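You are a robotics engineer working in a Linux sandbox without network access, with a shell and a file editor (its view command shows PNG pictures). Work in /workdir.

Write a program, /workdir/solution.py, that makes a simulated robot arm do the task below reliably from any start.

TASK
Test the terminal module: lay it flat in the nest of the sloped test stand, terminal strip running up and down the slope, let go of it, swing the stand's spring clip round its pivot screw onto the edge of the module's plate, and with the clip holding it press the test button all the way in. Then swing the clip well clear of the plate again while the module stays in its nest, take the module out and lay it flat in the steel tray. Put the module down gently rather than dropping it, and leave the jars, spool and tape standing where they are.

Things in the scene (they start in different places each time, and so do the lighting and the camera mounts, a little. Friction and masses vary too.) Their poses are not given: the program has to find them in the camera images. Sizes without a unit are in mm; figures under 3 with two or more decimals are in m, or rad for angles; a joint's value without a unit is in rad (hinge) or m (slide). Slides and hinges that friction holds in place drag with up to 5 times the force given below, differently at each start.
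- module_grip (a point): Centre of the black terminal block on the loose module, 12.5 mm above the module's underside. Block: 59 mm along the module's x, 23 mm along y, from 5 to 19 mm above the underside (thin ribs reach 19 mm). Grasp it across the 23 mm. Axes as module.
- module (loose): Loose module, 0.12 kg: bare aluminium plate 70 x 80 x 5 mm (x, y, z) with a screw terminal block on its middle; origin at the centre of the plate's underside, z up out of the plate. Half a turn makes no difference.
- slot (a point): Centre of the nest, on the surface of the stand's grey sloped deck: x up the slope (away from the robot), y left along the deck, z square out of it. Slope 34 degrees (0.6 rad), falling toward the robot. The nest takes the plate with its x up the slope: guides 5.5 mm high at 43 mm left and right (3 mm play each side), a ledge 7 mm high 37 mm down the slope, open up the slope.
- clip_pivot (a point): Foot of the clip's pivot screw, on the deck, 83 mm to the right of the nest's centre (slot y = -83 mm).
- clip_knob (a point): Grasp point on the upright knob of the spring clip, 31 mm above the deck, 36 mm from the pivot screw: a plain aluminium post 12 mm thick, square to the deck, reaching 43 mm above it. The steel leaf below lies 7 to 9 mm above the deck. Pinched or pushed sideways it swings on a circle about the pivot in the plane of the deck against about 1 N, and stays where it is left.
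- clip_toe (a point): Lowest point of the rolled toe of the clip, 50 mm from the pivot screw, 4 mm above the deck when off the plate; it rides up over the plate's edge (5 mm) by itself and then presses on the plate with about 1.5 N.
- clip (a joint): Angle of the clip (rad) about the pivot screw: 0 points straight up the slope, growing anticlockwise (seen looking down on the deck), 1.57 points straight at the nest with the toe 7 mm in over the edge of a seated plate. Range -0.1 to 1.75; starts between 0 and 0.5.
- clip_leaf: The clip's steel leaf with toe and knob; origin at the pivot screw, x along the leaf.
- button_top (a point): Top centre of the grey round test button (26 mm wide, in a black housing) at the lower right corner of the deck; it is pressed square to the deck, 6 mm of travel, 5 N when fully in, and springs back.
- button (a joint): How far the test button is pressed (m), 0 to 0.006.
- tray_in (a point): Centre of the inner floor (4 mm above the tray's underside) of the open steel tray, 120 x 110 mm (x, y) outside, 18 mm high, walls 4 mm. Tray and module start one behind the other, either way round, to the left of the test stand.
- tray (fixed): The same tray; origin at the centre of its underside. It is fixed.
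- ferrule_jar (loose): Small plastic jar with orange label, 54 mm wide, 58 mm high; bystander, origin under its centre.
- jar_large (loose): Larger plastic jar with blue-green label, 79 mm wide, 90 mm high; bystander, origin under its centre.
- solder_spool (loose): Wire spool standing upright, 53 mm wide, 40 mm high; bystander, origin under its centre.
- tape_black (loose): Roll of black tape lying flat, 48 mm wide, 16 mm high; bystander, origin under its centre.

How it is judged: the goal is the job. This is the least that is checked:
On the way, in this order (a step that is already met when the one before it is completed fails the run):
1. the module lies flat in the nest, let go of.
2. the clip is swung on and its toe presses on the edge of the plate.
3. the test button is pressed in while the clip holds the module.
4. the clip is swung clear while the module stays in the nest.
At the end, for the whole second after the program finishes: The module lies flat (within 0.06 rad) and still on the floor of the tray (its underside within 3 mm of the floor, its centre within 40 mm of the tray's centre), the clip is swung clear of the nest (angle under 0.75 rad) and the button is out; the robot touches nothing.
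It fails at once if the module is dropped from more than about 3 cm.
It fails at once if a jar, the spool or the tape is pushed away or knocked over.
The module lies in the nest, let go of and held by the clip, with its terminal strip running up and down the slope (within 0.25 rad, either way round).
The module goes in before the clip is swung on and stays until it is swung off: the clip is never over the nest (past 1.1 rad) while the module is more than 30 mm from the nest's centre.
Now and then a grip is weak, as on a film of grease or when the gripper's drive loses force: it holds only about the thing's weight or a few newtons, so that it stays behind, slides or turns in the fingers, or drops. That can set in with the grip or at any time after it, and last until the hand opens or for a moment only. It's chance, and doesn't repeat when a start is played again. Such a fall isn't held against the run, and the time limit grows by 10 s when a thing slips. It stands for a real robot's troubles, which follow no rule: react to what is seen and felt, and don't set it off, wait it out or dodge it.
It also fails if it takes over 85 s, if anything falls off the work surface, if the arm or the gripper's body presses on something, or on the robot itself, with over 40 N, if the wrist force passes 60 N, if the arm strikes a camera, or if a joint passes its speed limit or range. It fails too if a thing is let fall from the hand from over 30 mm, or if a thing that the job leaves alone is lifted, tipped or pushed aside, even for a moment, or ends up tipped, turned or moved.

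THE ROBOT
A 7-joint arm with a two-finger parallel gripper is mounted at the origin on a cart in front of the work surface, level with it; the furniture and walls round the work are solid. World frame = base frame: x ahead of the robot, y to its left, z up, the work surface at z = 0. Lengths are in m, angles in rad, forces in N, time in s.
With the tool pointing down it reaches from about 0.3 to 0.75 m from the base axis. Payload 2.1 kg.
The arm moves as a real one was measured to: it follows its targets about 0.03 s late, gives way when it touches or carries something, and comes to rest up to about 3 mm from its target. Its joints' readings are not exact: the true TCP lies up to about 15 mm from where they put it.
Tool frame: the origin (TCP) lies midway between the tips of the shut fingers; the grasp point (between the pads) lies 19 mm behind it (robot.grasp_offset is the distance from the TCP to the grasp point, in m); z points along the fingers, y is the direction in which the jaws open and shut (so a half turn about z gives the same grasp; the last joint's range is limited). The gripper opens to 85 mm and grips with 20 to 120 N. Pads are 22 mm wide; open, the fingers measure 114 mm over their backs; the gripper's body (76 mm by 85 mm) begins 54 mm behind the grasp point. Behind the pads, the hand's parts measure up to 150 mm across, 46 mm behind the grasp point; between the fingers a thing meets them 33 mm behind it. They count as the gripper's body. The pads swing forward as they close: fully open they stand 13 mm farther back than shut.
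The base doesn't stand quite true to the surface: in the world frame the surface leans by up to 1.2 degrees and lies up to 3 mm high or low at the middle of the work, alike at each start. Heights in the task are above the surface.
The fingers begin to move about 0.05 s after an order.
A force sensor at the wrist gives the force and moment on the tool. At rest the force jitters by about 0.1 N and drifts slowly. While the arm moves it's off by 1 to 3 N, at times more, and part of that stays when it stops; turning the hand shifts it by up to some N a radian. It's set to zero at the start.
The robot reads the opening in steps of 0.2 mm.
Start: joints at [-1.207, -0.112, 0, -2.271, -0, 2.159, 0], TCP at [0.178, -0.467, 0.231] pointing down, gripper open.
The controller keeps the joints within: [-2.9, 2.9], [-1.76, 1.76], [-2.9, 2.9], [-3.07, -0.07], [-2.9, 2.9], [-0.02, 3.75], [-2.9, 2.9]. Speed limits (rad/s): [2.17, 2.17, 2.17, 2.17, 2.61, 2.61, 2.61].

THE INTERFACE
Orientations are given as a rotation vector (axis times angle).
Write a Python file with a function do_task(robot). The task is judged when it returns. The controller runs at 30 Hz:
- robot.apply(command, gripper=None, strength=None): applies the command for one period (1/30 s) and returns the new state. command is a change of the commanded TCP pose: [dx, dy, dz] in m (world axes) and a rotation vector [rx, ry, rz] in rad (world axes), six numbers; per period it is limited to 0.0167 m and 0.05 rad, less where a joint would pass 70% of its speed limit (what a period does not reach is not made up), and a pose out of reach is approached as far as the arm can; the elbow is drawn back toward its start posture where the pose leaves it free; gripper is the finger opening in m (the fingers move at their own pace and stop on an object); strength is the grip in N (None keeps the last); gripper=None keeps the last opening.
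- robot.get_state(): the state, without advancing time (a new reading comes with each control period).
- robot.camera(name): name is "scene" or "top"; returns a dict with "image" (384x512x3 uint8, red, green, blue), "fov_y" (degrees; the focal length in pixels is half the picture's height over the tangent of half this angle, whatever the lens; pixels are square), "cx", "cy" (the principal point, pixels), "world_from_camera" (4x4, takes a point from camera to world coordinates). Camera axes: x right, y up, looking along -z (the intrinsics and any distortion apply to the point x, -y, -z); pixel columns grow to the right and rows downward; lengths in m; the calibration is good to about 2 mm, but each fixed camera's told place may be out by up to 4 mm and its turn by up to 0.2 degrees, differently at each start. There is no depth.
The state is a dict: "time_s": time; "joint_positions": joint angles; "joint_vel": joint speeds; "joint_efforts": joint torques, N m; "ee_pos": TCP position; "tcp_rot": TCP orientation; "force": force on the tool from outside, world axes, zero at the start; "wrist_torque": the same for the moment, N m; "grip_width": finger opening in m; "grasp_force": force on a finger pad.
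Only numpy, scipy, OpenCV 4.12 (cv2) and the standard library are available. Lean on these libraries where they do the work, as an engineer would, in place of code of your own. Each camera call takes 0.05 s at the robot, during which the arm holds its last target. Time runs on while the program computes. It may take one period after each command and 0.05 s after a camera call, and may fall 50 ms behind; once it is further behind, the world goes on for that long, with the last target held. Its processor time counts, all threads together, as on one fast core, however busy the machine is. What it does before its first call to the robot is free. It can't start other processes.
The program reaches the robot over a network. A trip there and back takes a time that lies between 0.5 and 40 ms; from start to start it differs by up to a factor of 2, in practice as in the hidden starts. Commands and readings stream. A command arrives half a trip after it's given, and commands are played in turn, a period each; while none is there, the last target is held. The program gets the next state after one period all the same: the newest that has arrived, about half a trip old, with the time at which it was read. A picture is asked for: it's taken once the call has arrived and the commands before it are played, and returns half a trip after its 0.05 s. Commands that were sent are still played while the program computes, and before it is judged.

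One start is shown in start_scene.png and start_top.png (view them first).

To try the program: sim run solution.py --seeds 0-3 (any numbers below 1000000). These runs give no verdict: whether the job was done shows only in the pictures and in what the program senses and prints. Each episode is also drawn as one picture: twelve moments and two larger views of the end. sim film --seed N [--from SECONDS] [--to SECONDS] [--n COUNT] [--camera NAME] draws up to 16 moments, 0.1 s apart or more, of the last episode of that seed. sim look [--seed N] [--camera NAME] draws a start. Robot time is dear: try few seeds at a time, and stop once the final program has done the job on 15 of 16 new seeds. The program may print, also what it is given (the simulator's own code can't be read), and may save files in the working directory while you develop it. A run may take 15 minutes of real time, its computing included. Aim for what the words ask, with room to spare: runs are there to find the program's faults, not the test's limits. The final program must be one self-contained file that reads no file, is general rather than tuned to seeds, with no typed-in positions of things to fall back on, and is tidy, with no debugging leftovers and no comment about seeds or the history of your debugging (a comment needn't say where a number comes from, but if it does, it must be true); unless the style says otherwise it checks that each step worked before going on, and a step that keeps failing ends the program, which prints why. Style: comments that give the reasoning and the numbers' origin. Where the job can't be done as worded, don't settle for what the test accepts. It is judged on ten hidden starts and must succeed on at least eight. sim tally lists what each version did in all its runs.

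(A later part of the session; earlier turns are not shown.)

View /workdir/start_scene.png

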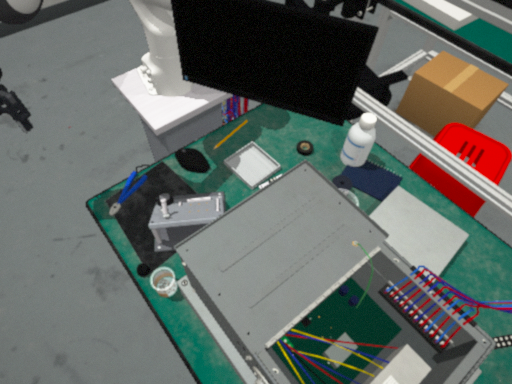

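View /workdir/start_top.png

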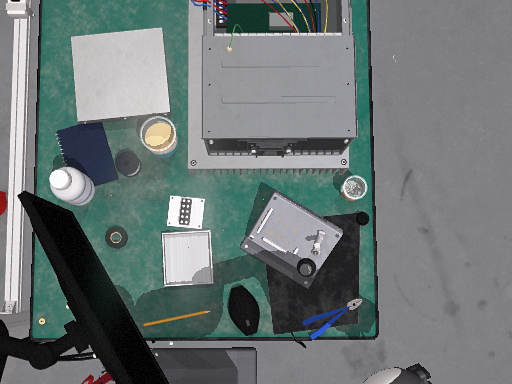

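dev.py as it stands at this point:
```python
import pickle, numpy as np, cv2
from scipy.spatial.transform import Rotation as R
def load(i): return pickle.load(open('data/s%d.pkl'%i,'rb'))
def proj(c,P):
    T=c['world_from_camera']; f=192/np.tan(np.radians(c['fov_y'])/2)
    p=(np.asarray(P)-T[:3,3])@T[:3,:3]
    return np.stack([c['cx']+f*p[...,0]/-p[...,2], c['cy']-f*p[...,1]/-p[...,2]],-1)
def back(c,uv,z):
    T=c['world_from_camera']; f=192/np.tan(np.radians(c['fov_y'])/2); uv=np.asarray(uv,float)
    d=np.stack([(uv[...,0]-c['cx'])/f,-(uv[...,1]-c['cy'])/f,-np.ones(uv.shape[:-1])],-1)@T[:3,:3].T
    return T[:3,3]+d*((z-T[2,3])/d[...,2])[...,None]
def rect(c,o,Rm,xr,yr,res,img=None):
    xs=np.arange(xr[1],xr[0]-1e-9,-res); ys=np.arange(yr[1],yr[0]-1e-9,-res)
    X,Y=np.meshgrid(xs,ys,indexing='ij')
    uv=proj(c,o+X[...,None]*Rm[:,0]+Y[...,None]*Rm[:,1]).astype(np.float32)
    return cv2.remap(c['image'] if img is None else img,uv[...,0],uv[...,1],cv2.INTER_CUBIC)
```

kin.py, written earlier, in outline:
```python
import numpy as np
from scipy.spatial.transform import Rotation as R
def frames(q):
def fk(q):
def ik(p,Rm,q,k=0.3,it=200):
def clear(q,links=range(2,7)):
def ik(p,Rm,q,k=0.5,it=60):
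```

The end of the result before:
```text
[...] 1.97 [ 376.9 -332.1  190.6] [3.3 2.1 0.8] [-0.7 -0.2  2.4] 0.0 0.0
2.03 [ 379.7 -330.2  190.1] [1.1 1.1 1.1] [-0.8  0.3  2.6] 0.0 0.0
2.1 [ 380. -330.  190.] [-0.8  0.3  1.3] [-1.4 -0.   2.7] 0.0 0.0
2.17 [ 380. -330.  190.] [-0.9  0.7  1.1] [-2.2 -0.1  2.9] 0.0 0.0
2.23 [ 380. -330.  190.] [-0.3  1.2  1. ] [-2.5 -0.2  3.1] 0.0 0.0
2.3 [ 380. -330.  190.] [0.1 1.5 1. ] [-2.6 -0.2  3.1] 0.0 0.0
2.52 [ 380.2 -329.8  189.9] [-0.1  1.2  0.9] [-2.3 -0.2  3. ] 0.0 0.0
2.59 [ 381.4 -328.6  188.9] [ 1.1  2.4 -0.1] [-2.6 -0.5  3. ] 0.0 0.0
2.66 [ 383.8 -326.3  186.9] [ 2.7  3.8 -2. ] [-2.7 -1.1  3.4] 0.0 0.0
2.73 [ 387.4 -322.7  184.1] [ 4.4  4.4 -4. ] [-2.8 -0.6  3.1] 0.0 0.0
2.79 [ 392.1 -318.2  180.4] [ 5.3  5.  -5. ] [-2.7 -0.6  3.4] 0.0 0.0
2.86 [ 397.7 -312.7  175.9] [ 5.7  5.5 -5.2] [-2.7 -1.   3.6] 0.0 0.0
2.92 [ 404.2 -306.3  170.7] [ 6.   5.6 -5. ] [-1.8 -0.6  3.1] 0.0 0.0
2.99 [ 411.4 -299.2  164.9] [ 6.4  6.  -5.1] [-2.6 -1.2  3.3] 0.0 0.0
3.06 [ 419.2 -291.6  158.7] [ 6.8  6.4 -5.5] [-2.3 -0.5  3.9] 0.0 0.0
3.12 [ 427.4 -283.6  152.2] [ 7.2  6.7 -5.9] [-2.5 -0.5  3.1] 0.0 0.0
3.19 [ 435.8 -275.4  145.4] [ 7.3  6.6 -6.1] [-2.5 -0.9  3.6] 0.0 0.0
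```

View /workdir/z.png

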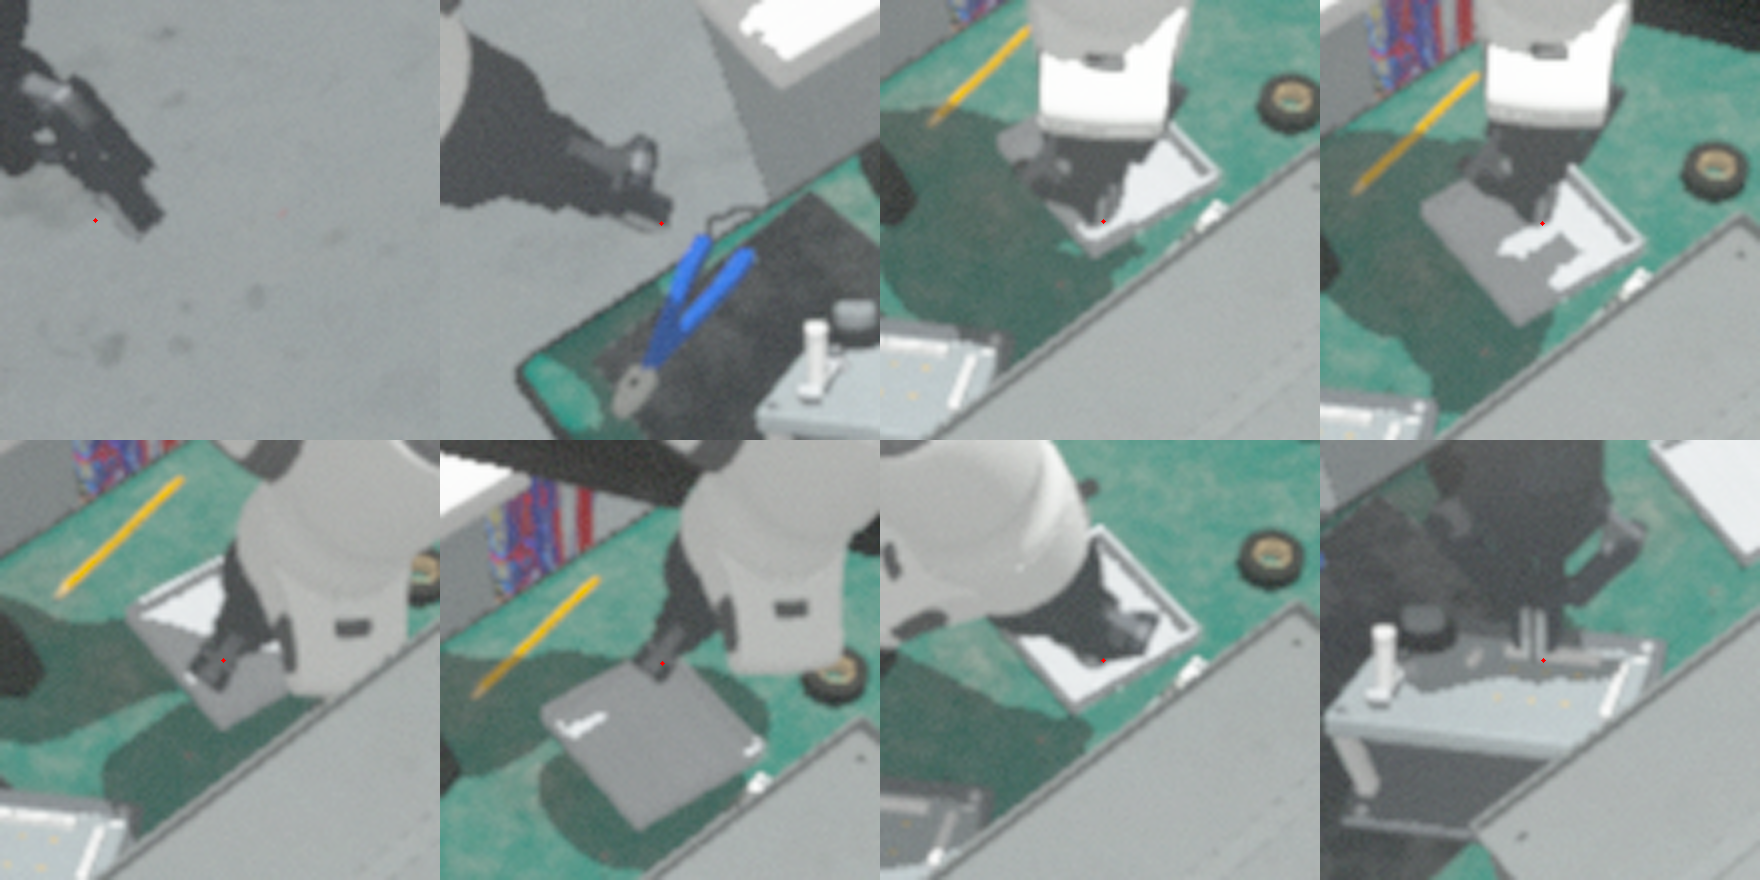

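```bash
cd /workdir; cat > fitc.py <<'E'
from dev import *
import kin,glob
from kin import *
Q=[]
for f in sorted(glob.glob('data/ex1_*')):
    L=pickle.load(open(f,'rb'))['log']; Q.append(L[-1 if L[-1]['time_s']<3.3 else -4]['joint_positions'])
P={p[0]:p for p in pickle.load(open(glob.glob('data/ex2_*')[0],'rb'))['pics']}
Q+=[P[k][3]['joint_positions'] for k in('mon1','mon2')]
for q in Q:
    F=frames(q)[4]
    # the monitor's top front edge in the forearm's frame
    E=np.array([np.r_[MO+MD*s,0.389] for s in np.linspace(0,ML,200)]); l=(E-F[:3,3])@F[:3,:3]
    k=np.argmin(np.hypot(l[:,0],l[:,1]-0.05)); print('nearest edge point',l[k].round(3),'edge dir',(np.r_[MD,0]@F[:3,:3]).round(2),'normal',(np.r_[MN,0]@F[:3,:3]).round(2),'wrist',F[:3,3].round(3))
print([clear(q)[0] for q in Q])
for y0,r0,y1,r1 in((.075,.05,.02,.055),(.07,.05,.03,.055),(.06,.055,.04,.055),(.08,.04,.06,.04)):
    kin.SPH[4]=[(0,y0+(y1-y0)*t,-.2*t,r0+(r1-r0)*t) for t in np.linspace(0,1,9)]
    print(y0,r0,y1,r1,[clear(q)[0] for q in Q])
E
python3 fitc.py
```

```text
nearest edge point [ 0.034  0.093 -0.079] edge dir [ 0.78 -0.6  -0.17] normal [-0.45 -0.73  0.52] wrist [ 0.259 -0.084  0.368]
nearest edge point [ 0.043  0.111 -0.088] edge dir [ 0.81 -0.57 -0.15] normal [-0.42 -0.73  0.54] wrist [ 0.263 -0.108  0.375]
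nearest edge point [ 0.031  0.098 -0.073] edge dir [ 0.76 -0.5  -0.42] normal [-0.44 -0.86  0.25] wrist [ 0.38  -0.005  0.341]
nearest edge point [ 0.029  0.098 -0.074] edge dir [ 0.73 -0.45 -0.51] normal [-0.39 -0.89  0.24] wrist [0.447 0.034 0.342]
[np.float64(-0.006), np.float64(0.013), np.float64(-0.011), np.float64(-0.014)]
0.075 0.05 0.02 0.055 [np.float64(-0.001), np.float64(0.021), np.float64(-0.0), np.float64(-0.002)]
0.07 0.05 0.03 0.055 [np.float64(-0.001), np.float64(0.02), np.float64(0.001), np.float64(-0.001)]
0.06 0.055 0.04 0.055 [np.float64(-0.002), np.float64(0.019), np.float64(0.0), np.float64(-0.001)]
0.08 0.04 0.06 0.04 [np.float64(-0.003), np.float64(0.018), np.float64(-0.001), np.float64(-0.003)]
```

```bash
cd /workdir; cat > solution.py <<'E'
"""Test the terminal module in the sloped stand, then lay it in the tray.

The top camera finds the stand, the module and the tray. Camera and joint readings
disagree by up to 2 cm while the nest has 3 mm of play, so the shut fingers first feel
the empty nest; the offset found there turns readings into camera coordinates for the
rest of the run. Heights are always felt, and each step is checked by touch or by a
new picture.

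Lengths are in m and angles in rad; points in a thing's own frame are given in mm.
"Given" numbers are from the task description.
"""
import itertools
from typing import NamedTuple

import cv2
import numpy as np
from scipy import ndimage
from scipy.optimize import least_squares
from scipy.spatial import cKDTree
from scipy.spatial.transform import Rotation, Slerp

cv2.setNumThreads(1)  # the processor time of all threads counts against the clock

MM = 1e-3
RATE = 30
UP = np.array([0.0, 0.0, 1.0])
TRIES = 4

# Stand, in the frame of the nest. Slope, guide, ledge and clip are given. The rest was
# measured in top pictures, rectified and averaged; the nest's height was triangulated
# with both cameras.
SLOPE = 0.6
NEST_HEIGHT = 0.0645
PINS = np.array([(x, y, 0) for x in (-20, 20) for y in (-20, 0, 20)], float)
DECK = np.array([(-63, -109), (63, 59)], float)
GUIDE_Y = 43
LEDGE_EDGE = (-37, 0, 7)
PIVOT = np.array([0.0, -83.0, 0.0])
KNOB_ARM, KNOB_RADIUS, KNOB_TOP = 36, 6, 43
CLIP_STOPS = (-0.1, 1.75)
BUTTON_TOP = (-45, -83, 22)
BUTTON_TRAVEL = 6

# Module and tray: sizes given, screw positions measured as for the stand.
PLATE = (70, 80, 5)
BLOCK = (59, 23, 19)
BLOCK_SCREWS = np.array([(x, y, 18) for x in range(-24, 25, 12) for y in (-5, 5)], float)
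CORNER_SCREWS = np.array([(x, y, 5) for x in (-29, 29) for y in (-34, 34)], float)
TRAY = (120, 110, 18)
TRAY_WALL = 4

# Hand.
PAD_HALF_WIDTH = 11       # given
FINGER_THICKNESS = 7      # at the tip
JAWS_OPEN = 0.046         # 11 mm clear of each side of the block, tips still over the plate
JAWS_SWING = 2.2          # mm that the tips advance when closing from there on the block
GRIP_FORCE = 60
# Square to the deck the wrist would be stretched straight (singular) and the forearm
# would meet the monitor. The hand therefore leans up the slope, about the jaws' axis,
# and takes the module with that same lean so that the plate arrives parallel to the deck.
LEAN = 0.45
# With this heading the lean points to the right, away from both monitor and chassis.
SIDEWAYS = -np.pi / 2


class Failure(Exception):
    """A step cannot be done; the message says why."""


class Mishap(Exception):
    """This attempt at a step went wrong; look again and retry."""


# ---------------------------------------------------------------------------- geometry

class Pose(NamedTuple):
    origin: np.ndarray
    rot: Rotation

    def at(self, *point):
        """World position of a local point (x, y, z in mm), or of an array of them."""
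        return self.origin + self.rot.apply(np.squeeze(point) * MM)

    def local(self, world):
        return self.rot.apply(world - self.origin, inverse=True) / MM

    def axis(self, index):
        return self.rot.as_matrix()[:, index]

    @property
    def heading(self):
        return np.arctan2(self.axis(0)[1], self.axis(0)[0])

    def turned(self, angle):
        return Pose(self.origin, self.rot * Rotation.from_euler("z", angle))


def level(x, y, z, heading=0.0):
    return Pose(np.array([x, y, z], float), Rotation.from_euler("z", heading))


def hand_rot(thing, lean=LEAN, roll=0.0, turn=0.0):
    """Fingers down onto a thing, the wrist leaning to its +x (lean) and -y (roll)."""
    return thing.rot * Rotation.from_euler("XYZ", [roll, lean, turn]) * Rotation.from_euler("x", np.pi)


def tip_drop(lean, roll=0.0, jaws=0.0):
    """How far (mm) the lowest corner of the fingers lies below the TCP."""
    return PAD_HALF_WIDTH * abs(np.sin(lean)) + (jaws / MM / 2 + FINGER_THICKNESS) * abs(np.sin(roll))


# ------------------------------------------------------------------------------ vision

class Picture:
    """A picture from the top camera, with its calibration."""

    def __init__(self, shot):
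        self.rgb = shot["image"].astype(np.float32)
        self.focal = len(self.rgb) / 2 / np.tan(np.radians(shot["fov_y"]) / 2)
        self.centre = np.array([shot["cx"], shot["cy"]])
        self.axes = shot["world_from_camera"][:3, :3]
        self.eye = shot["world_from_camera"][:3, 3]

    def project(self, points):
        p = (points - self.eye) @ self.axes
        return self.centre + self.focal * p[..., :2] * [1, -1] / -p[..., 2:]

    def unproject(self, pixels, height):
        xy = (pixels - self.centre) * [1, -1] / self.focal
        rays = np.column_stack([xy, -np.ones(len(xy))]) @ self.axes.T
        return self.eye + rays * (height - self.eye[2]) / rays[:, 2:]

    def rectify(self, image, plane, extent, height, step):
        """Resample an image on a plane: rows along its x, columns along its y (mm)."""
        xs, ys = (np.arange(low, high, step) for low, high in np.transpose(extent))
        points = np.stack(np.meshgrid(xs, ys, [height], indexing="ij"), -1).reshape(-1, 3)
        pixels = self.project(plane.at(points)).astype(np.float32).reshape(len(xs), len(ys), 2)
        return cv2.remap(image, pixels, None, cv2.INTER_LINEAR, borderMode=cv2.BORDER_REPLICATE)

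    def greenness(self):
        """About 0.4 on the bench's mat and 0 on metal, in light and in shadow alike."""
        smooth = cv2.blur(self.rgb, (2, 2), anchor=(0, 0)) if False else self.rgb
        return (smooth[..., 1] - smooth[..., 0]) / (smooth[..., 1] + 10)


BENCH = level(0, 0, 0)
BENCH_EXTENT = np.array([(270, -420), (700, 250)], float)  # what the arm can reach of it


def find_stand(picture):
    """Pose of the nest, from the six orange contact pins in it."""
    red, blue = picture.rgb[..., 0], picture.rgb[..., 2]
    orange = (red - blue) / (red + blue + 30)
    orange = np.clip(orange - cv2.medianBlur(orange, 5), 0, None) * (red > picture.rgb[..., 1])
    labels, count = ndimage.label(cv2.dilate((orange > 0.2).astype(np.uint8), np.ones((3, 3))))
    if count < len(PINS) - 1:
        raise Failure("the pins of the stand are not in the picture")
    pixels = np.array(ndimage.center_of_mass(orange, labels, range(1, count + 1)))[:, ::-1]
    spots = picture.unproject(pixels, NEST_HEIGHT)[:, :2]

    def nest(x, y, heading):
        return Pose(np.array([x, y, NEST_HEIGHT]), Rotation.from_euler("ZY", [heading, -SLOPE]))

    def misses(params):
        seen = picture.project(nest(*params).at(PINS))
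        return (seen - pixels[nearest.query(seen)[1]]).ravel()

    # Any two spots 40 mm apart may be the ends of the lower row. The slope rises away
    # from the robot, which settles the half turn.
    nearest, guesses = cKDTree(pixels), []
    for right, left in itertools.permutations(spots, 2):
        row = left - right
        if row[1] > 0 and abs(np.hypot(*row) - 0.040) < 0.003:
            heading = np.arctan2(-row[0], row[1])
            guesses.append([*nest(*(left + right) / 2, heading).at(20, 0, 0)[:2], heading])
    if guesses:
        guess = min(guesses, key=lambda g: np.minimum(np.abs(misses(g)), 2).sum())
        fit = least_squares(misses, guess, loss="cauchy", f_scale=0.3, x_scale=[MM, MM, 0.03])
        if np.sum(np.hypot(*fit.fun.reshape(-1, 2).T) < 0.7) >= len(PINS) - 1:
            return nest(*fit.x)
    raise Failure("the pins of the stand are not in the picture")


def find_tray(picture):
    """Pose of the tray's floor: the light grey patch whose outline has the tray's size."""
    metal = ((picture.greenness() < 0.12) & (picture.rgb.min(axis=2) > 70)).astype(np.float32)
    mask = (picture.rectify(metal, BENCH, BENCH_EXTENT, TRAY[2] * 0.75, 1) > 0.5).astype(np.uint8)
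    # The dark inner sides of the walls cut thin lines into the patch, so only the outer
    # outline is used, filled; opening then parts it from whatever it nearly touches.
    cv2.drawContours(mask, cv2.findContours(mask, cv2.RETR_EXTERNAL, cv2.CHAIN_APPROX_SIMPLE)[0], -1, 1, -1)
    mask = cv2.morphologyEx(mask, cv2.MORPH_OPEN, cv2.getStructuringElement(cv2.MORPH_ELLIPSE, (25, 25)))
    found = []
    for outline in cv2.findContours(mask, cv2.RETR_EXTERNAL, cv2.CHAIN_APPROX_SIMPLE)[0]:
        centre, size, degrees = cv2.minAreaRect(np.ascontiguousarray(outline[..., ::-1]))
        heading = np.radians(degrees + (90 if size[0] < size[1] else 0))
        error = np.abs(np.sort(size)[::-1] - TRAY[:2]).max()
        found.append((error, *(BENCH_EXTENT[0] + centre) * MM, (heading + np.pi / 2) % np.pi - np.pi / 2))
    error, x, y, heading = min(found, default=(np.inf, 0, 0, 0))
    if error > 9:
        raise Failure("the tray is not in the picture")
    return level(x, y, TRAY_WALL * MM, heading)


MATCH_STEP = 2  # mm, about a pixel


def module_template(heading):
    """The middle of the module from above: light plate, black block, light screws."""
    fine = np.arange(-31.75, 32, 0.5)
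    points = np.stack(np.meshgrid(fine, fine, [0], indexing="ij"), -1).reshape(-1, 3)
    xy = Rotation.from_euler("z", -heading).apply(points)[:, :2]
    block = np.all(np.abs(xy) < np.divide(BLOCK[:2], 2), axis=1)
    screws = cKDTree(BLOCK_SCREWS[:, :2]).query(xy)[0] < 3.3
    image = (~block | screws).astype(np.float32).reshape(len(fine), -1)
    return cv2.resize(cv2.GaussianBlur(image, (0, 0), 2), (32, 32), interpolation=cv2.INTER_AREA)


TEMPLATES = {a: module_template(a) for a in np.linspace(-np.pi / 2, np.pi / 2, 24, endpoint=False)}


def match_module(picture, plane, extent):
    """Best (correlation, pose) of the module lying on a plane within an extent."""
    grey = np.sqrt(picture.rgb.mean(axis=2))  # the root plays down shadows on the plate
    extent = extent + [[-32], [32]]
    view = picture.rectify(grey, plane, extent, BLOCK_SCREWS[0, 2], MATCH_STEP)
    found = []
    for heading, template in TEMPLATES.items():
        _, score, _, (column, row) = cv2.minMaxLoc(cv2.matchTemplate(view, template, cv2.TM_CCOEFF_NORMED))
        found.append((score, *extent[0] + MATCH_STEP * (np.array([row, column]) + 15.5), heading))
    score, x, y, heading = max(found)
    return score, Pose(plane.at(x, y, 0), plane.rot).turned(heading)


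def fit_module(picture, pose):
    """Refine a pose on the 14 screws. Returns it and how far the module tilts from it.

    The block's screws stand 13 mm above the plate's, so a tilt shifts one set against
    the other. The height cannot be seen from above and stays as it is.
    """
    screws = np.vstack([BLOCK_SCREWS, CORNER_SCREWS])
    signs = [1] * len(BLOCK_SCREWS) + [-1] * len(CORNER_SCREWS)
    grey = picture.rgb.mean(axis=2)
    blobs = cv2.GaussianBlur(grey, (0, 0), 0.8) - cv2.GaussianBlur(grey, (0, 0), 1.6)
    blobs = ndimage.spline_filter(blobs)
    window = np.mgrid[-2:2.01:0.1, -2:2.01:0.1].reshape(2, -1).T

    def peak(pixel, sign):
        rows_columns = (pixel + window).T[::-1]
        return pixel + window[np.argmax(sign * ndimage.map_coordinates(blobs, rows_columns, prefilter=False))]

    def moved(start, params):
        x, y, turn, *tilt = params
        return Pose(start.at(x, y, 0), start.rot * Rotation.from_rotvec([*(tilt or (0, 0)), turn]))

    def fit(start, count):
        peaks = [peak(*p) for p in zip(picture.project(start.at(screws)), signs)]
        return least_squares(lambda p: (picture.project(moved(start, p).at(screws)) - peaks).ravel(),
                             np.zeros(count), loss="cauchy", f_scale=0.3, x_scale="jac").x

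    pose = moved(pose, fit(pose, 3))
    tilted = moved(pose, fit(pose, 5))
    tilt = np.arccos(np.clip(tilted.axis(2) @ pose.axis(2), -1, 1))
    return pose, tilted, tilt
E
cat > tv.py <<'E'
from dev import load
from solution import *
import time
for i in range(16):
    d=load(i)
    for c in d['top'][:1]:
        p=Picture(c);t0=time.process_time(); s=find_stand(p);t1=time.process_time(); t=find_tray(p);t2=time.process_time()
        sc,m=match_module(p,BENCH,BENCH_EXTENT); sd,_=match_module(p,s,DECK);t3=time.process_time(); m2,mt,tilt=fit_module(p,m);t4=time.process_time()
        print(i,s.origin[:2].round(4),round(s.heading,3),'|',t.origin[:2].round(4),round(t.heading,3),'|',round(sc,2),round(sd,2),m2.origin[:2].round(4),round(m2.heading,3),mt.axis(2)[:2].round(3),np.diff([t0,t1,t2,t3,t4]).round(2))
E
python3 tv.py
```

```text
0 [ 0.5105 -0.2337] -0.854 | [0.4432 0.0102] -0.122 | 0.94 0.38 [0.5592 0.0114] 0.155 [ 0.013 -0.011] [0.04 0.39 0.29 0.07]
1 [ 0.4932 -0.1872] -0.571 | [ 0.4255 -0.0145] 0.0 | 0.92 0.4 [ 0.5534 -0.0385] -0.066 [ 0.017 -0.006] [0.06 0.22 0.29 0.08]
2 [ 0.4903 -0.231 ] -0.83 | [4.385e-01 4.000e-04] -0.086 | 0.84 0.37 [ 0.5543 -0.0041] -0.311 [0.02  0.007] [0.06 0.24 0.3  0.08]
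3 [ 0.4748 -0.2363] -0.675 | [ 0.4225 -0.023 ] 0.0 | 0.9 0.4 [ 0.5596 -0.0415] -0.237 [ 0.02  -0.032] [0.05 0.31 0.32 0.08]
4 [ 0.5196 -0.219 ] -0.832 | [ 0.4315 -0.0215] 0.0 | 0.87 0.39 [ 0.5582 -0.0118] -0.234 [0.043 0.011] [0.05 0.26 0.29 0.08]
5 [ 0.5147 -0.2026] -0.77 | [0.5458 0.0151] -0.076 | 0.86 0.4 [ 0.4206 -0.0219] -0.324 [0.014 0.009] [0.06 0.19 0.29 0.09]
6 [ 0.502  -0.2296] -0.74 | [ 0.5594 -0.0386] 0.087 | 0.96 0.34 [ 0.4455 -0.0086] -0.117 [0.024 0.011] [0.05 0.22 0.29 0.08]
7 [ 0.508  -0.1978] -0.787 | [0.4292 0.0079] -0.055 | 0.9 0.4 [ 0.5627 -0.0162] 0.225 [0.03 0.01] [0.06 0.23 0.27 0.08]
8 [ 0.4856 -0.1915] -0.624 | [ 0.5462 -0.0171] -0.061 | 0.93 0.4 [ 0.4406 -0.0222] -0.092 [0.01  0.013] [0.06 0.48 0.27 0.08]
9 [ 0.5217 -0.2278] -0.625 | [ 0.5513 -0.0175] -0.107 | 0.92 0.35 [0.4436 0.0116] 0.292 [0.021 0.018] [0.07 0.25 0.29 0.08]
10 [ 0.5251 -0.2347] -0.81 | [ 0.4339 -0.0345] -0.029 | 0.89 0.42 [0.5541 0.0143] 0.241 [0.018 0.004] [0.04 0.24 0.29 0.08]
11 [ 0.4742 -0.2221] -0.846 | [ 0.559  -0.0085] 0.0 | 0.89 0.34 [0.4179 0.0095] -0.259 [0.017 0.032] [0.06 0.11 0.27 0.1 ]
12 [ 0.4858 -0.1931] -0.803 | [ 0.429  -0.0285] 0.0 | 0.92 0.43 [0.5636 0.009 ] -0.272 [ 0.007 -0.007] [0.05 0.17 0.29 0.08]
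13 [ 0.5211 -0.2001] -0.778 | [0.424  0.0121] 0.069 | 0.86 0.4 [0.5656 0.0146] -0.347 [0.006 0.   ] [0.05 0.12 0.29 0.11]
14 [ 0.5124 -0.2202] -0.598 | [ 0.5527 -0.0056] -0.096 | 0.92 0.4 [ 0.4338 -0.0077] 0.156 [ 0.001 -0.007] [0.04 0.11 0.3  0.08]
15 [ 0.51   -0.2012] -0.838 | [0.553  0.0165] 0.083 | 0.94 0.38 [ 0.433  -0.0337] -0.107 [0.022 0.017] [0.04 0.13 0.3  0.09]
```

```bash
cd /workdir; python3 - <<'E'
s=open('solution.py').read()
a=s.index('    def rectify'); b=s.index('BENCH = level')
s=s[:a]+'''    def rectify(self, image, plane, extent, height, step):
        """Resample an image on a plane: rows along its x, columns along its y (mm)."""
        rows, columns = ((extent[1] - extent[0]) / step).astype(int)
        cells = np.float32([(0, 0), (columns, 0), (0, rows), (columns, rows)])
        corners = plane.at(np.column_stack([extent[0] + step * cells[:, ::-1], [height] * 4]))
        warp = cv2.getPerspectiveTransform(cells, self.project(corners).astype(np.float32))
        return cv2.warpPerspective(image, warp, (columns, rows), borderMode=cv2.BORDER_REPLICATE,
                                   flags=cv2.INTER_LINEAR | cv2.WARP_INVERSE_MAP)

    def green(self):
        """Where the bench's mat shows. The ratio holds in light and in shadow alike."""
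        red, green = self.rgb[..., 0], self.rgb[..., 1]
        return (green - red) / (green + 10) > 0.12


'''+s[b:]
s=s.replace("(picture.greenness() < 0.12) &","~picture.green() &")
s=s.replace('''    # The dark inner sides of the walls cut thin lines into the patch, so only the outer
    # outline is used, filled; opening then parts it from whatever it nearly touches.
    cv2.drawContours(mask, cv2.findContours(mask, cv2.RETR_EXTERNAL, cv2.CHAIN_APPROX_SIMPLE)[0], -1, 1, -1)
''','''    # The dark inner sides of the walls cut thin lines into the patch, so it is filled
    # first; opening then parts it from whatever it nearly touches.
    for outline in cv2.findContours(mask, cv2.RETR_LIST, cv2.CHAIN_APPROX_SIMPLE)[0]:
        if cv2.contourArea(outline) < 2 * TRAY[0] * TRAY[1]:
            cv2.drawContours(mask, [outline], 0, 1, cv2.FILLED)
''')
s=s.replace('''Refine a pose on the 14 screws. Returns it and how far the module tilts from it.
''','''Refine a pose on the 14 screws, letting it tilt only if it clearly does.
''').replace('''    return pose, tilted, tilt
''','''    return tilted if tilt > FLAT else pose


def find_module(picture, nest):
    """Pose of the module on the bench, in the tray or on the deck."""
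    on_bench, on_deck = match_module(picture, BENCH, BENCH_EXTENT), match_module(picture, nest, DECK)
    # The module correlates at 0.8 or more in good light, clutter at up to 0.45.
    score, pose = on_deck if on_deck[0] > on_bench[0] - 0.15 else on_bench
    if score < 0.55:
        raise Failure("the module is not to be seen right way up")
    return fit_module(picture, pose)


def lies_on(module, plane):
    return module.axis(2) @ plane.axis(2) > np.cos(FLAT) and abs(plane.local(module.origin)[2]) < 8


def corners_of(module):
    return module.at([(x * PLATE[0] / 2, y * PLATE[1] / 2, 0) for x in (-1, 1) for y in (-1, 1)])


def in_nest(module, nest):
    """Between the guides and near the ledge, allowing 1 mm for the camera."""
    x, y, _ = nest.local(corners_of(module)).T
    return lies_on(module, nest) and np.abs(y).max() < GUIDE_Y + 1 and -1.5 < x.min() - LEDGE_EDGE[0] < 7


def in_tray(module, tray):
    inside = np.divide(TRAY[:2], 2) - TRAY_WALL + 2
    return lies_on(module, tray) and np.all(np.abs(tray.local(corners_of(module))[:, :2]) < inside)


# --------------------------------------------------------------------------- clearance

# The arm has the Franka geometry (modified DH: a, d, alpha), which reproduces the
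# reported TCP from the reported joints.
LINKS = [(0, 0.333, 0), (0, 0, -np.pi / 2), (0, 0.316, np.pi / 2), (0.0825, 0, np.pi / 2),
         (-0.0825, 0.384, -np.pi / 2), (0, 0, np.pi / 2), (0.088, 0, np.pi / 2)]
TOOL_LENGTH = 0.2804
WORK_POSTURE = np.array([-0.3, 0.2, 0, -2.3, 0, 2.5, 0])
ELBOW_PULL = np.array([0, 0, 0.5, 0, 0.4, 0, 0])  # in logged moves joints 3 and 5 drift to 0

# Spheres (link, x, y, z, radius in mm) round the forearm, the wrist with its connector
# and the gripper's body, checked against top pictures and against gentle contacts.
ARM_SPHERES = np.array(
    [(4, 0, 70 - 40 * t, -200 * t, 50 + 5 * t) for t in np.linspace(0, 1, 6)]
    + [(5, 0, 0, 0, 50), (5, 88, 35, 0, 47), (5, 88, -10, 0, 50),
       (6, 0, 0, 70, 46), (6, 35, 52, 85, 20), (6, 52, 35, 85, 20), (6, 0, 0, 130, 42),
       (6, 0, 0, 175, 42), (6, 0, 42, 208, 22), (6, 0, -42, 208, 22)])

# The fixed furniture that hems in the work, as boxes (frame, corners in mm), triangulated
# with both cameras: the monitor on the left, the chassis ahead, and one low box for the
# chassis' heat sink and the jar and spool in line with it.
FURNITURE = [(level(0.122, -0.020, 0, 0.524), (0, 0, 105), (485, 25, 389)),
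             (BENCH, (652, -345, 0), (1100, -66, 276)),
             (BENCH, (632, -420, 0), (1100, 200, 92)),
             (BENCH, (260, -450, -50), (1100, 350, 0))]
ROOM = 20  # mm of clearance wanted; the model and the readings are each good to about 10


def link_frames(joints):
    frames, frame = [], np.eye(4)
    for (a, d, alpha), angle in zip(LINKS, joints):
        ca, sa, c, s = np.cos(alpha), np.sin(alpha), np.cos(angle), np.sin(angle)
        frame = frame @ [[c, -s, 0, a], [s * ca, c * ca, -sa, -d * sa], [s * sa, c * sa, ca, d * ca], [0, 0, 0, 1]]
        frames.append(frame)
    return np.array(frames)


def posture(point, rot):
    """The joints the controller will settle on for a TCP pose, or None if out of reach."""
    joints = WORK_POSTURE.copy()
    joints[6] = joints[0] - Pose(point, rot).heading
    for _ in range(10):
        frames = link_frames(joints)
        axes, origins = frames[:, :3, 2], frames[:, :3, 3]
        tcp = origins[-1] + TOOL_LENGTH * axes[-1]
        error = np.r_[point - tcp, Rotation.from_matrix(rot.as_matrix() @ frames[-1, :3, :3].T).as_rotvec()]
        jacobian = np.hstack([np.cross(axes, tcp - origins), axes]).T
        pull = -ELBOW_PULL * joints
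        joints += np.clip(pull + np.linalg.lstsq(jacobian, error - jacobian @ pull)[0], -0.3, 0.3)
    # Joint 6 straightens the wrist at pi; joint 7 ends at 2.9.
    return joints if np.linalg.norm(error) < 0.005 and joints[5] < 3.0 and abs(joints[6]) < 2.7 else None


def clearance(joints, obstacles):
    """Least distance (mm) from the arm's spheres to the obstacles."""
    if joints is None:
        return -np.inf
    frames = link_frames(joints)[ARM_SPHERES[:, 0].astype(int)]
    centres = np.einsum("nij,nj->ni", frames[:, :3, :3], ARM_SPHERES[:, 1:4] * MM) + frames[:, :3, 3]
    gaps = []
    for frame, low, high in obstacles:
        local = frame.local(centres)
        gaps.append(np.linalg.norm(local - np.clip(local, low, high), axis=1) - ARM_SPHERES[:, 4])
    return np.min(gaps)


# --------------------------------------------------------------------------------- arm

class Arm:
    """Moves and guarded moves of the TCP, in the coordinates of the top camera."""

    def __init__(self, robot):
        self.robot = robot
        self.state = robot.get_state()
        self.offset = np.zeros(3)  # reading minus camera coordinates
        self.goal, self.goal_rot = self.point, self.rot
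        self.holding = False

    @property
    def point(self):
        return self.state["ee_pos"] - self.offset

    @property
    def rot(self):
        return Rotation.from_rotvec(self.state["tcp_rot"])

    def correct(self, error):
        """Take note that the TCP is really at its supposed place minus error."""
        self.offset = self.offset + error
        self.goal = self.goal - error

    def step(self, goal=None, goal_rot=None, **grip):
        goal = self.goal if goal is None else goal
        goal_rot = self.goal_rot if goal_rot is None else goal_rot
        command = np.r_[goal - self.goal, (goal_rot * self.goal_rot.inv()).as_rotvec()]
        self.state = self.robot.apply(command, **grip)
        self.goal, self.goal_rot = goal, goal_rot
        if self.holding and self.state["grip_width"] < (BLOCK[1] - 6) * MM:
            self.holding = False
            raise Mishap("the module slipped out of the fingers")

    def wait(self, seconds, **grip):
        for _ in range(round(seconds * RATE)):
            self.step(**grip)

    def move(self, *waypoints, jaws=None):
        """Pass through waypoints (point, rotation, speed), rounding the corners.

        1.1 rad/s leaves the joints well under the controller's cap. The arm stops if
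        the force changes by more than turning and moving the hand can explain.
        """
        times, points, rots = [0.0], [self.goal], [self.goal_rot]
        for point, rot, speed in waypoints:
            angle = (rot * rots[-1].inv()).magnitude()
            times.append(times[-1] + max(np.linalg.norm(point - points[-1]) / speed, angle / 1.1, 0.01))
            points.append(point)
            rots.append(rot)
        clock = np.minimum(np.arange(0, times[-1] + 1 / RATE, 1 / RATE), times[-1])
        turns = (Slerp(times, Rotation.concatenate(rots))(clock) * rots[0].inv()).as_rotvec()
        path = np.column_stack([np.interp(clock, times, p) for p in np.transpose(points)] + [turns])
        window = np.hanning(11)[1:-1]
        path = np.pad(path, [(len(window) // 2,), (0,)], "edge")
        path = ndimage.convolve1d(path, window / window.sum(), axis=0, mode="nearest")
        forces = [self.state["force"]]
        for row in path[1:]:
            self.step(row[:3], Rotation.from_rotvec(row[3:]) * rots[0], gripper=jaws)
            forces = forces[-RATE:] + [self.state["force"]]
            if np.linalg.norm(forces[-1] - forces[0]) > 22:
                self.ease_off()
                raise Mishap("the hand ran into something")

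    def ease_off(self):
        """Take the load off by moving the goal back to where the arm was stopped."""
        point, rot, start = self.point, self.rot, self.goal
        turn = Slerp([0, 1], Rotation.concatenate([self.goal_rot, rot]))
        for share in (1 / 3, 2 / 3, 1):
            self.step(start + share * (point - start), turn(share))

    def settle(self):
        """Come to rest in free space and trim away what friction leaves of the move."""
        self.wait(0.17)
        goal, goal_rot = self.goal, self.goal_rot
        self.goal, self.goal_rot = self.point, self.rot
        self.move((goal, goal_rot, 0.1))

    def touch(self, direction, reach, speed=0.03, force=5.0, normal=None):
        """Advance until something pushes back, then ease off; the TCP there, or None.

        A moving arm misreads the force by 1 to 3 N (given), hence the 5 N; a push that
        fades as soon as the arm stops was no contact.
        """
        normal = -direction if normal is None else normal
        rest = self.state["force"]
        for _ in range(int(reach / speed * RATE)):
            self.step(self.goal + direction * speed / RATE)
            if (self.state["force"] - rest) @ normal > force:
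                self.wait(0.1)
                if (self.state["force"] - rest) @ normal > 0.6 * force:
                    point = self.point
                    self.step(self.goal + direction * ((point - self.goal) @ direction))
                    return point
        return None

    def set_jaws(self, width):
        """Open or close until the fingers stand still."""
        self.wait(0.17, gripper=width, strength=GRIP_FORCE)
        for _ in range(RATE):
            before = self.state["grip_width"]
            self.wait(0.07)
            if abs(self.state["grip_width"] - before) < 0.5 * MM:
                return


# --------------------------------------------------------------------------------- job

FAST, CARRY, SLOW = 0.35, 0.25, 0.1  # m/s


class Job:
    def __init__(self, robot):
        self.arm = Arm(robot)
        self.picture = Picture(robot.camera("top"))
        self.nest = find_stand(self.picture)
        self.tray = find_tray(self.picture)
        self.module = find_module(self.picture, self.nest)
        self.deck_rot = hand_rot(self.nest)
        self.obstacles = FURNITURE + [(self.nest, (*DECK[0], -60), (*DECK[1], 7))]
        # The raised knob is the highest point of the stand.
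        self.over_stand = self.nest.at(KNOB_ARM + KNOB_RADIUS, 0, KNOB_TOP)[2] + 0.02
        # Low beside the deck's left edge: the way in and out for the module.
        self.gate = np.array([-30, 90, 28])

    def above(self, point):
        return np.array([point[0], point[1], max(point[2], self.over_stand)])

    def look(self):
        """Draw the empty hand back to the right of the stand and find the module anew."""
        arm = self.arm
        aside = self.above(self.nest.origin + [-0.13, -0.15, 0])
        arm.move((self.above(arm.goal), arm.goal_rot, CARRY), (aside, self.deck_rot, FAST))
        self.picture = Picture(arm.robot.camera("top"))
        self.module = find_module(self.picture, self.nest)

    def reach_down(self, point, rot, jaws, normal):
        """Cross over the stand, then come down along a surface's normal to a point."""
        near = point + 0.015 * normal
        self.arm.move((self.above(self.arm.goal), self.arm.goal_rot, CARRY), (self.above(near), rot, FAST),
                      (near, rot, CARRY), (point, rot, SLOW), jaws=jaws)

    # -- registering the hand to the stand

    def feel_nest(self):
        """Touch deck, left guide and ledge with the shut fingers; each fixes one axis."""
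        arm, nest, rot = self.arm, self.nest, self.deck_rot
        uphill, left, normal = nest.rot.as_matrix().T
        touching = tip_drop(LEAN)
        skimming = touching + 2

        def feel(what, direction, reach, point_on, towards):
            point = arm.touch(direction, reach, normal=towards)
            if point is None:
                raise Mishap(f"the fingers did not find the {what}")
            miss = (point - point_on) @ towards
            arm.correct(direction * miss / (direction @ towards))

        # Readings and camera together may be 24 mm out, mostly across the line of sight.
        self.reach_down(nest.at(0, 8, touching + 20), rot, 0.0, normal)
        arm.wait(0.1)
        feel("deck", -normal, 0.048, nest.at(0, 0, touching), normal)
        arm.move((nest.at(0, 8, skimming), rot, SLOW))
        feel("guide", left, 0.06, nest.at(0, GUIDE_Y - FINGER_THICKNESS, 0), -left)
        # The ledge's edge meets the slanted end face of the fingers.
        arm.move((nest.at(-5, 10, skimming), rot, SLOW))
        feel("ledge", -uphill, 0.06, nest.at(*LEDGE_EDGE), -rot.apply(UP))

    # -- handling the module

    def room(self, module, lean, roll):
        """Clearance of the arm holding a module, from where it lies to 90 mm above."""
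        rot = hand_rot(module, lean, roll)
        return min(clearance(posture(module.at(0, 0, z), rot), self.obstacles) for z in (10, 55, 100))

    def plan_grip(self, module):
        """The (module pose, lean, roll) to grasp with, and whether it suits the nest.

        Near the robot the monitor calls for a forward lean; further out the chassis
        forbids one. A roll sets the pads askew on the block, so it is the last resort.
        """
        ends = sorted((module, module.turned(np.pi)), key=lambda m: abs(m.heading - self.nest.heading))
        if lies_on(module, BENCH) or module.axis(2) @ self.nest.axis(2) > np.cos(0.2):
            for end, lean in itertools.product(ends, (LEAN, LEAN + 0.12)):
                if self.room(end, lean, 0) >= ROOM:
                    return (end, lean, 0), True
        best = (-np.inf, None)
        for roll in (0, 0.08, -0.08, 0.16, 0.24):
            for end in ends:
                for lean in (0, 0.1, -0.1, 0.25, LEAN, -0.3) if roll < 0.1 else (0.25, LEAN):
                    if abs(end.heading - self.nest.heading) < 2:
                        merit = min(self.room(end, lean, roll), ROOM) - 60 * abs(roll)
                        best = max(best, (merit, (end, lean, roll)), key=lambda b: b[0])
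            if best[0] > ROOM - 60 * (abs(roll) + 0.08):
                break
        if best[0] < -15:
            raise Failure("the module lies where the arm cannot reach it")
        return best[1], False

    def free_spot(self, module, lean, roll):
        """The nearest bare piece of bench where the module can be regrasped with LEAN."""
        step, margin = 4, 10
        free = self.picture.rectify(self.picture.green().astype(np.float32), BENCH, BENCH_EXTENT, 0, step)
        free = (cv2.medianBlur(free, 3) > 0.5).astype(np.uint8)
        own = (corners_of(module)[:, :2] / MM - BENCH_EXTENT[0])[:, ::-1] / step
        own = cv2.convexHull(np.round(own).astype(np.int32))
        cv2.fillConvexPoly(free, own, 1)
        cv2.polylines(free, [own], True, 1, 3)
        footprint = np.ones([(side + 2 * margin) // step | 1 for side in PLATE[1::-1]], np.uint8)
        free = cv2.erode(free, footprint, borderValue=0)[::2, ::2]
        spots = (BENCH_EXTENT[0] + 2 * step * np.argwhere(free)) * MM
        best = (-np.inf, None)
        for x, y in sorted(spots, key=lambda s: np.hypot(*(s - module.origin[:2])))[:40]:
            spot = level(x, y, 0, SIDEWAYS)
            best = max(best, (min(self.room(spot, lean, roll), self.room(spot, LEAN, 0)), spot), key=lambda b: b[0])
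            if best[0] >= ROOM - 5:
                break
        if best[0] < 5:
            raise Failure("there is no room on the bench to regrasp the module")
        return best[1]

    def grip_point(self, module, lean, roll, gap, jaws):
        """TCP with the fingers' lowest corner a gap (mm) above the plate.

        A leaning pad covers more of the block on the side it leans to; the TCP is set
        back so that this patch is over the module's centre of mass.
        """
        return module.at(-11 * np.sin(lean), 0, PLATE[2] + tip_drop(lean, roll, jaws) + gap)

    def grasp(self, module, lean, roll):
        """From just above: feel the plate, rise a little and close on the block."""
        arm, normal = self.arm, module.axis(2)
        arm.wait(0.1)
        point = arm.touch(-normal, 0.05)
        if point is None:
            raise Mishap("the fingers did not find the plate")
        arm.move((point + (JAWS_SWING + 1.3 - 11 * abs(roll)) * MM * normal, arm.goal_rot, SLOW))
        arm.set_jaws(0.0)
        if not -3 < arm.state["grip_width"] / MM - BLOCK[1] < 6:
            raise Mishap("the fingers did not close on the block")
        arm.holding = True

    def release(self):
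        self.arm.holding = False
        self.arm.set_jaws(JAWS_OPEN)

    def carry(self, lean, roll, *waypoints):
        """Move the held module through waypoints (pose, offset in mm, speed)."""
        self.arm.move(*[(self.grip_point(Pose(pose.at(*offset), pose.rot), lean, roll, 1.3, BLOCK[1] * MM),
                         hand_rot(pose, lean, roll), speed) for pose, offset, speed in waypoints])

    def set_down(self, surface):
        """Lower the held module gently until the surface carries it."""
        point = self.arm.touch(-surface.axis(2), 0.025, speed=0.02, force=4.0)
        if point is None:
            raise Mishap("the module met nothing to rest on")
        return point

    def take_module(self):
        """Pick the module up with a lean that suits nest and tray, and return that lean."""
        arm = self.arm
        (module, lean, roll), suits = self.plan_grip(self.module)
        spot = None if suits else self.free_spot(module, lean, roll)
        gap = 9 if lies_on(module, BENCH) or lies_on(module, self.nest) else 25
        self.reach_down(self.grip_point(module, lean, roll, gap, JAWS_OPEN), hand_rot(module, lean, roll),
                        JAWS_OPEN, module.axis(2))
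        self.grasp(module, lean, roll)
        if not suits:
            # Turn it sideways, where there is room to lean, and grasp it again.
            self.carry(lean, roll, *self.lift_out(module), (spot, (0, 0, 30), CARRY), (spot, (0, 0, 10), SLOW))
            self.set_down(spot)
            self.release()
            module, lean, roll = spot, LEAN, 0
            arm.move((arm.goal + 0.006 * UP, arm.goal_rot, SLOW),
                     (self.grip_point(module, lean, roll, 8, JAWS_OPEN), hand_rot(module, lean), SLOW))
            self.grasp(module, lean, roll)
        self.module = module
        return lean

    def lift_out(self, module):
        """Waypoints that raise the module over the tray's walls, or lead it off the deck."""
        if module.origin[2] < 0.015:
            return [(module, (0, 0, 30), SLOW)]
        return [(module, (3, 0, 25), SLOW), (self.nest, self.gate, CARRY)]

    def load_nest(self):
        arm, nest = self.arm, self.nest
        if in_nest(self.module, nest):
            return
        lean = self.take_module()
        route = self.lift_out(self.module)[:1]
        if self.module.origin[2] < 0.015:
            route.append((nest, self.gate, CARRY))
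        # Land 7 mm up the slope, as the block may sit a few mm off in the fingers.
        self.carry(lean, 0, *route, (nest, (7, 0, 24), CARRY), (nest, (7, 0, 9), SLOW))
        arm.settle()
        point = self.set_down(nest)
        arm.move((point + 0.5 * MM * nest.axis(2), arm.goal_rot, SLOW))
        arm.touch(-nest.axis(0), 0.018, speed=0.02, force=4.0)
        self.release()
        self.look()
        if not in_nest(self.module, nest):
            raise Mishap("the module is not seated in the nest")

    def lay_in_tray(self):
        if in_tray(self.module, self.tray):
            return
        lean = self.take_module()
        target = self.tray.turned(SIDEWAYS)
        self.carry(lean, 0, *self.lift_out(self.module), (target, (0, 0, 32), CARRY), (target, (0, 0, 9), SLOW))
        self.set_down(target)
        self.release()
        self.look()
        if not in_tray(self.module, self.tray):
            raise Mishap("the module is not flat in the tray")

    # -- clip and button

    def swing_clip(self, start, stop, speed=0.045):
        """Straddle the knob and push it round until the clip meets one of its stops.

        The jaws stay loose round the knob, so small errors put no load on the pivot,
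        and the hand turns with the clip so that a pad always pushes squarely.
        """
        arm, nest = self.arm, self.nest
        way = np.sign(stop - start)
        jaws, height = 28, 27  # mm: room for the post between slanted pads; well over the leaf

        def place(angle, lead):
            """Hand pose with the TCP a lead (mm) ahead of the knob along its circle."""
            leaf = Pose(nest.at(*PIVOT), nest.rot).turned(angle)
            return leaf.at(KNOB_ARM, way * lead, height) - 3 * MM * nest.axis(0), hand_rot(nest, turn=angle)

        # Open 46 mm, the jaws take in the knob anywhere within 0.4 rad of the start.
        point, rot = place(start, 0)
        self.reach_down(point, rot, JAWS_OPEN, nest.axis(2))
        lead = jaws / 2 - KNOB_RADIUS
        last = stop - way * 0.2
        arm.move(*[(*place(a, lead), speed) for a in np.linspace(start + way * 0.1, last, 8)], jaws=jaws * MM)
        tangent = way * nest.turned(stop).axis(1)
        arm.wait(0.1)
        point = arm.touch(tangent, 0.02, speed=0.02, force=8.0)
        miss = None if point is None else (point - place(stop, lead)[0]) @ tangent / MM
        # Leave the knob alone on the way out.
        arm.move((arm.goal - lead * MM * tangent, arm.goal_rot, SLOW), jaws=JAWS_OPEN)
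        arm.move((arm.goal + 0.025 * nest.axis(2), arm.goal_rot, CARRY))
        if miss is None or abs(miss) > 8:
            raise Mishap("the clip did not reach its stop")

    def clip_on(self):
        self.swing_clip(0.25, CLIP_STOPS[1])

    def clip_off(self):
        self.swing_clip(CLIP_STOPS[1] - 0.1, CLIP_STOPS[0])

    def press_button(self):
        """Press with the fingers' leading corner until the button bottoms."""
        arm, nest = self.arm, self.nest
        x, y, top = BUTTON_TOP
        x -= PAD_HALF_WIDTH * np.cos(LEAN) - 3
        self.reach_down(nest.at(x, y, top + tip_drop(LEAN) + 6), self.deck_rot, 0.0, nest.axis(2))
        arm.wait(0.1)
        # The spring gives 5 N when fully in, so 12 N can only come from the end stop.
        point = arm.touch(-nest.axis(2), 0.025, speed=0.02, force=12.0)
        arm.move((arm.goal + 0.02 * nest.axis(2), arm.goal_rot, SLOW))
        if point is None or abs(nest.local(point)[2] - tip_drop(LEAN) - (top - BUTTON_TRAVEL)) > 3.5:
            raise Mishap("the button did not go all the way in")

    def check_seated(self):
        self.look()
        if not in_nest(self.module, self.nest):
            raise Failure("the module has left its nest")

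    # -- sequence

    def attempt(self, step):
        for _ in range(TRIES):
            try:
                return step()
            except Mishap as mishap:
                print(f"{step.__name__}: {mishap}")
                self.recover()
        raise Failure(f"{step.__name__} went wrong {TRIES} times")

    def recover(self):
        self.release()
        self.look()

    def run(self):
        for step in (self.feel_nest, self.load_nest, self.clip_on, self.check_seated, self.press_button,
                     self.clip_off, self.check_seated, self.lay_in_tray):
            self.attempt(step)


def do_task(robot):
    try:
        Job(robot).run()
        print("done")
    except (Failure, Mishap) as reason:
        print(f"stopped: {reason}")
''')
s=s.replace("TRIES = 4\n","TRIES = 4\nFLAT = 0.08  # tilt that the camera can tell from none; it sees tilt to about 0.02\n")
open('solution.py','w').write(s)
E
cat > tv.py <<'E'
from dev import load
from solution import *
import time
class Rb:
    def __init__(s,d): s.d=d
    def get_state(s): return s.d['state']
    def camera(s,n): return s.d[n][0]
for i in range(16):
    t0=time.process_time(); j=Job(Rb(load(i))); t1=time.process_time()
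    (m,l,r),ok=j.plan_grip(j.module); t2=time.process_time()
    sp=None if ok else j.free_spot(m,l,r); t3=time.process_time()
    t=j.tray.turned(SIDEWAYS)
    print(i,m.origin[:2].round(3),round(m.heading,2),l,r,ok,'room %.0f'%j.room(m,l,r),None if ok else (sp.origin[:2].round(3),round(j.room(sp,l,r)),round(j.room(sp,LEAN,0))),'tray',j.tray.origin[:2].round(3),round(j.room(t,LEAN,0)),'nest',round(j.room(j.nest,LEAN,0)),np.diff([t0,t1,t2,t3]).round(2))
E
python3 tv.py
```

```text
0 [0.559 0.011] 0.16 0 0 False room 28 (array([ 0.558, -0.028]), 10, 10) tray [0.443 0.01 ] 57 nest 46 [0.17 0.09 0.74]
1 [ 0.553 -0.039] -0.07 0 0 False room 29 (array([ 0.55 , -0.036]), 18, 18) tray [ 0.426 -0.014] 54 nest 46 [0.16 0.1  0.02]
2 [ 0.554 -0.004] -0.31 0 0 False room 36 (array([ 0.55, -0.02]), 18, 18) tray [0.438 0.   ] 57 nest 46 [0.16 0.1  0.17]
3 [ 0.56  -0.042] -0.24 0 0 False room 30 (array([ 0.55 , -0.044]), 18, 18) tray [ 0.422 -0.023] 57 nest 46 [0.14 0.1  0.09]
4 [ 0.558 -0.012] -0.23 0 0 False room 32 (array([ 0.55 , -0.012]), 18, 18) tray [ 0.432 -0.022] 57 nest 46 [0.15 0.09 0.1 ]
5 [ 0.421 -0.022] -0.32 0.45 0 True room 53 None tray [0.546 0.015] 25 nest 46 [0.14 0.01 0.  ]
6 [ 0.445 -0.009] -0.12 0.45 0 True room 37 None tray [ 0.559 -0.039] 6 nest 46 [0.15 0.01 0.  ]
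7 [ 0.563 -0.016] 0.22 0 0 False room 21 (array([ 0.55, -0.02]), 18, 18) tray [0.429 0.008] 57 nest 46 [0.15 0.09 0.19]
8 [ 0.441 -0.022] -0.09 0.45 0 True room 36 None tray [ 0.546 -0.017] 24 nest 46 [0.14 0.01 0.  ]
9 [0.444 0.012] 0.29 0.45 0.08 False room 23 (array([0.438, 0.012]), 50, 53) tray [ 0.552 -0.018] 20 nest 46 [0.15 0.14 0.02]
10 [0.554 0.014] 0.24 0 0 False room 24 (array([0.55 , 0.012]), 18, 18) tray [ 0.434 -0.034] 57 nest 46 [0.14 0.09 0.02]
11 [0.418 0.01 ] -0.26 0.45 0 True room 45 None tray [ 0.559 -0.008] 9 nest 46 [0.18 0.01 0.  ]
12 [0.564 0.009] -0.27 0 0 False room 30 (array([0.55 , 0.012]), 18, 18) tray [ 0.429 -0.028] 49 nest 46 [0.15 0.09 0.19]
13 [0.566 0.015] -0.35 0 0 False room 28 (array([0.55 , 0.012]), 18, 18) tray [0.424 0.012] 57 nest 46 [0.14 0.09 0.21]
14 [ 0.434 -0.008] 0.16 0.45 0 True room 29 None tray [ 0.553 -0.006] 19 nest 46 [0.14 0.01 0.  ]
15 [ 0.433 -0.034] -0.11 0.45 0 True room 39 None tray [0.553 0.017] 13 nest 46 [0.14 0.01 0.  ]
```

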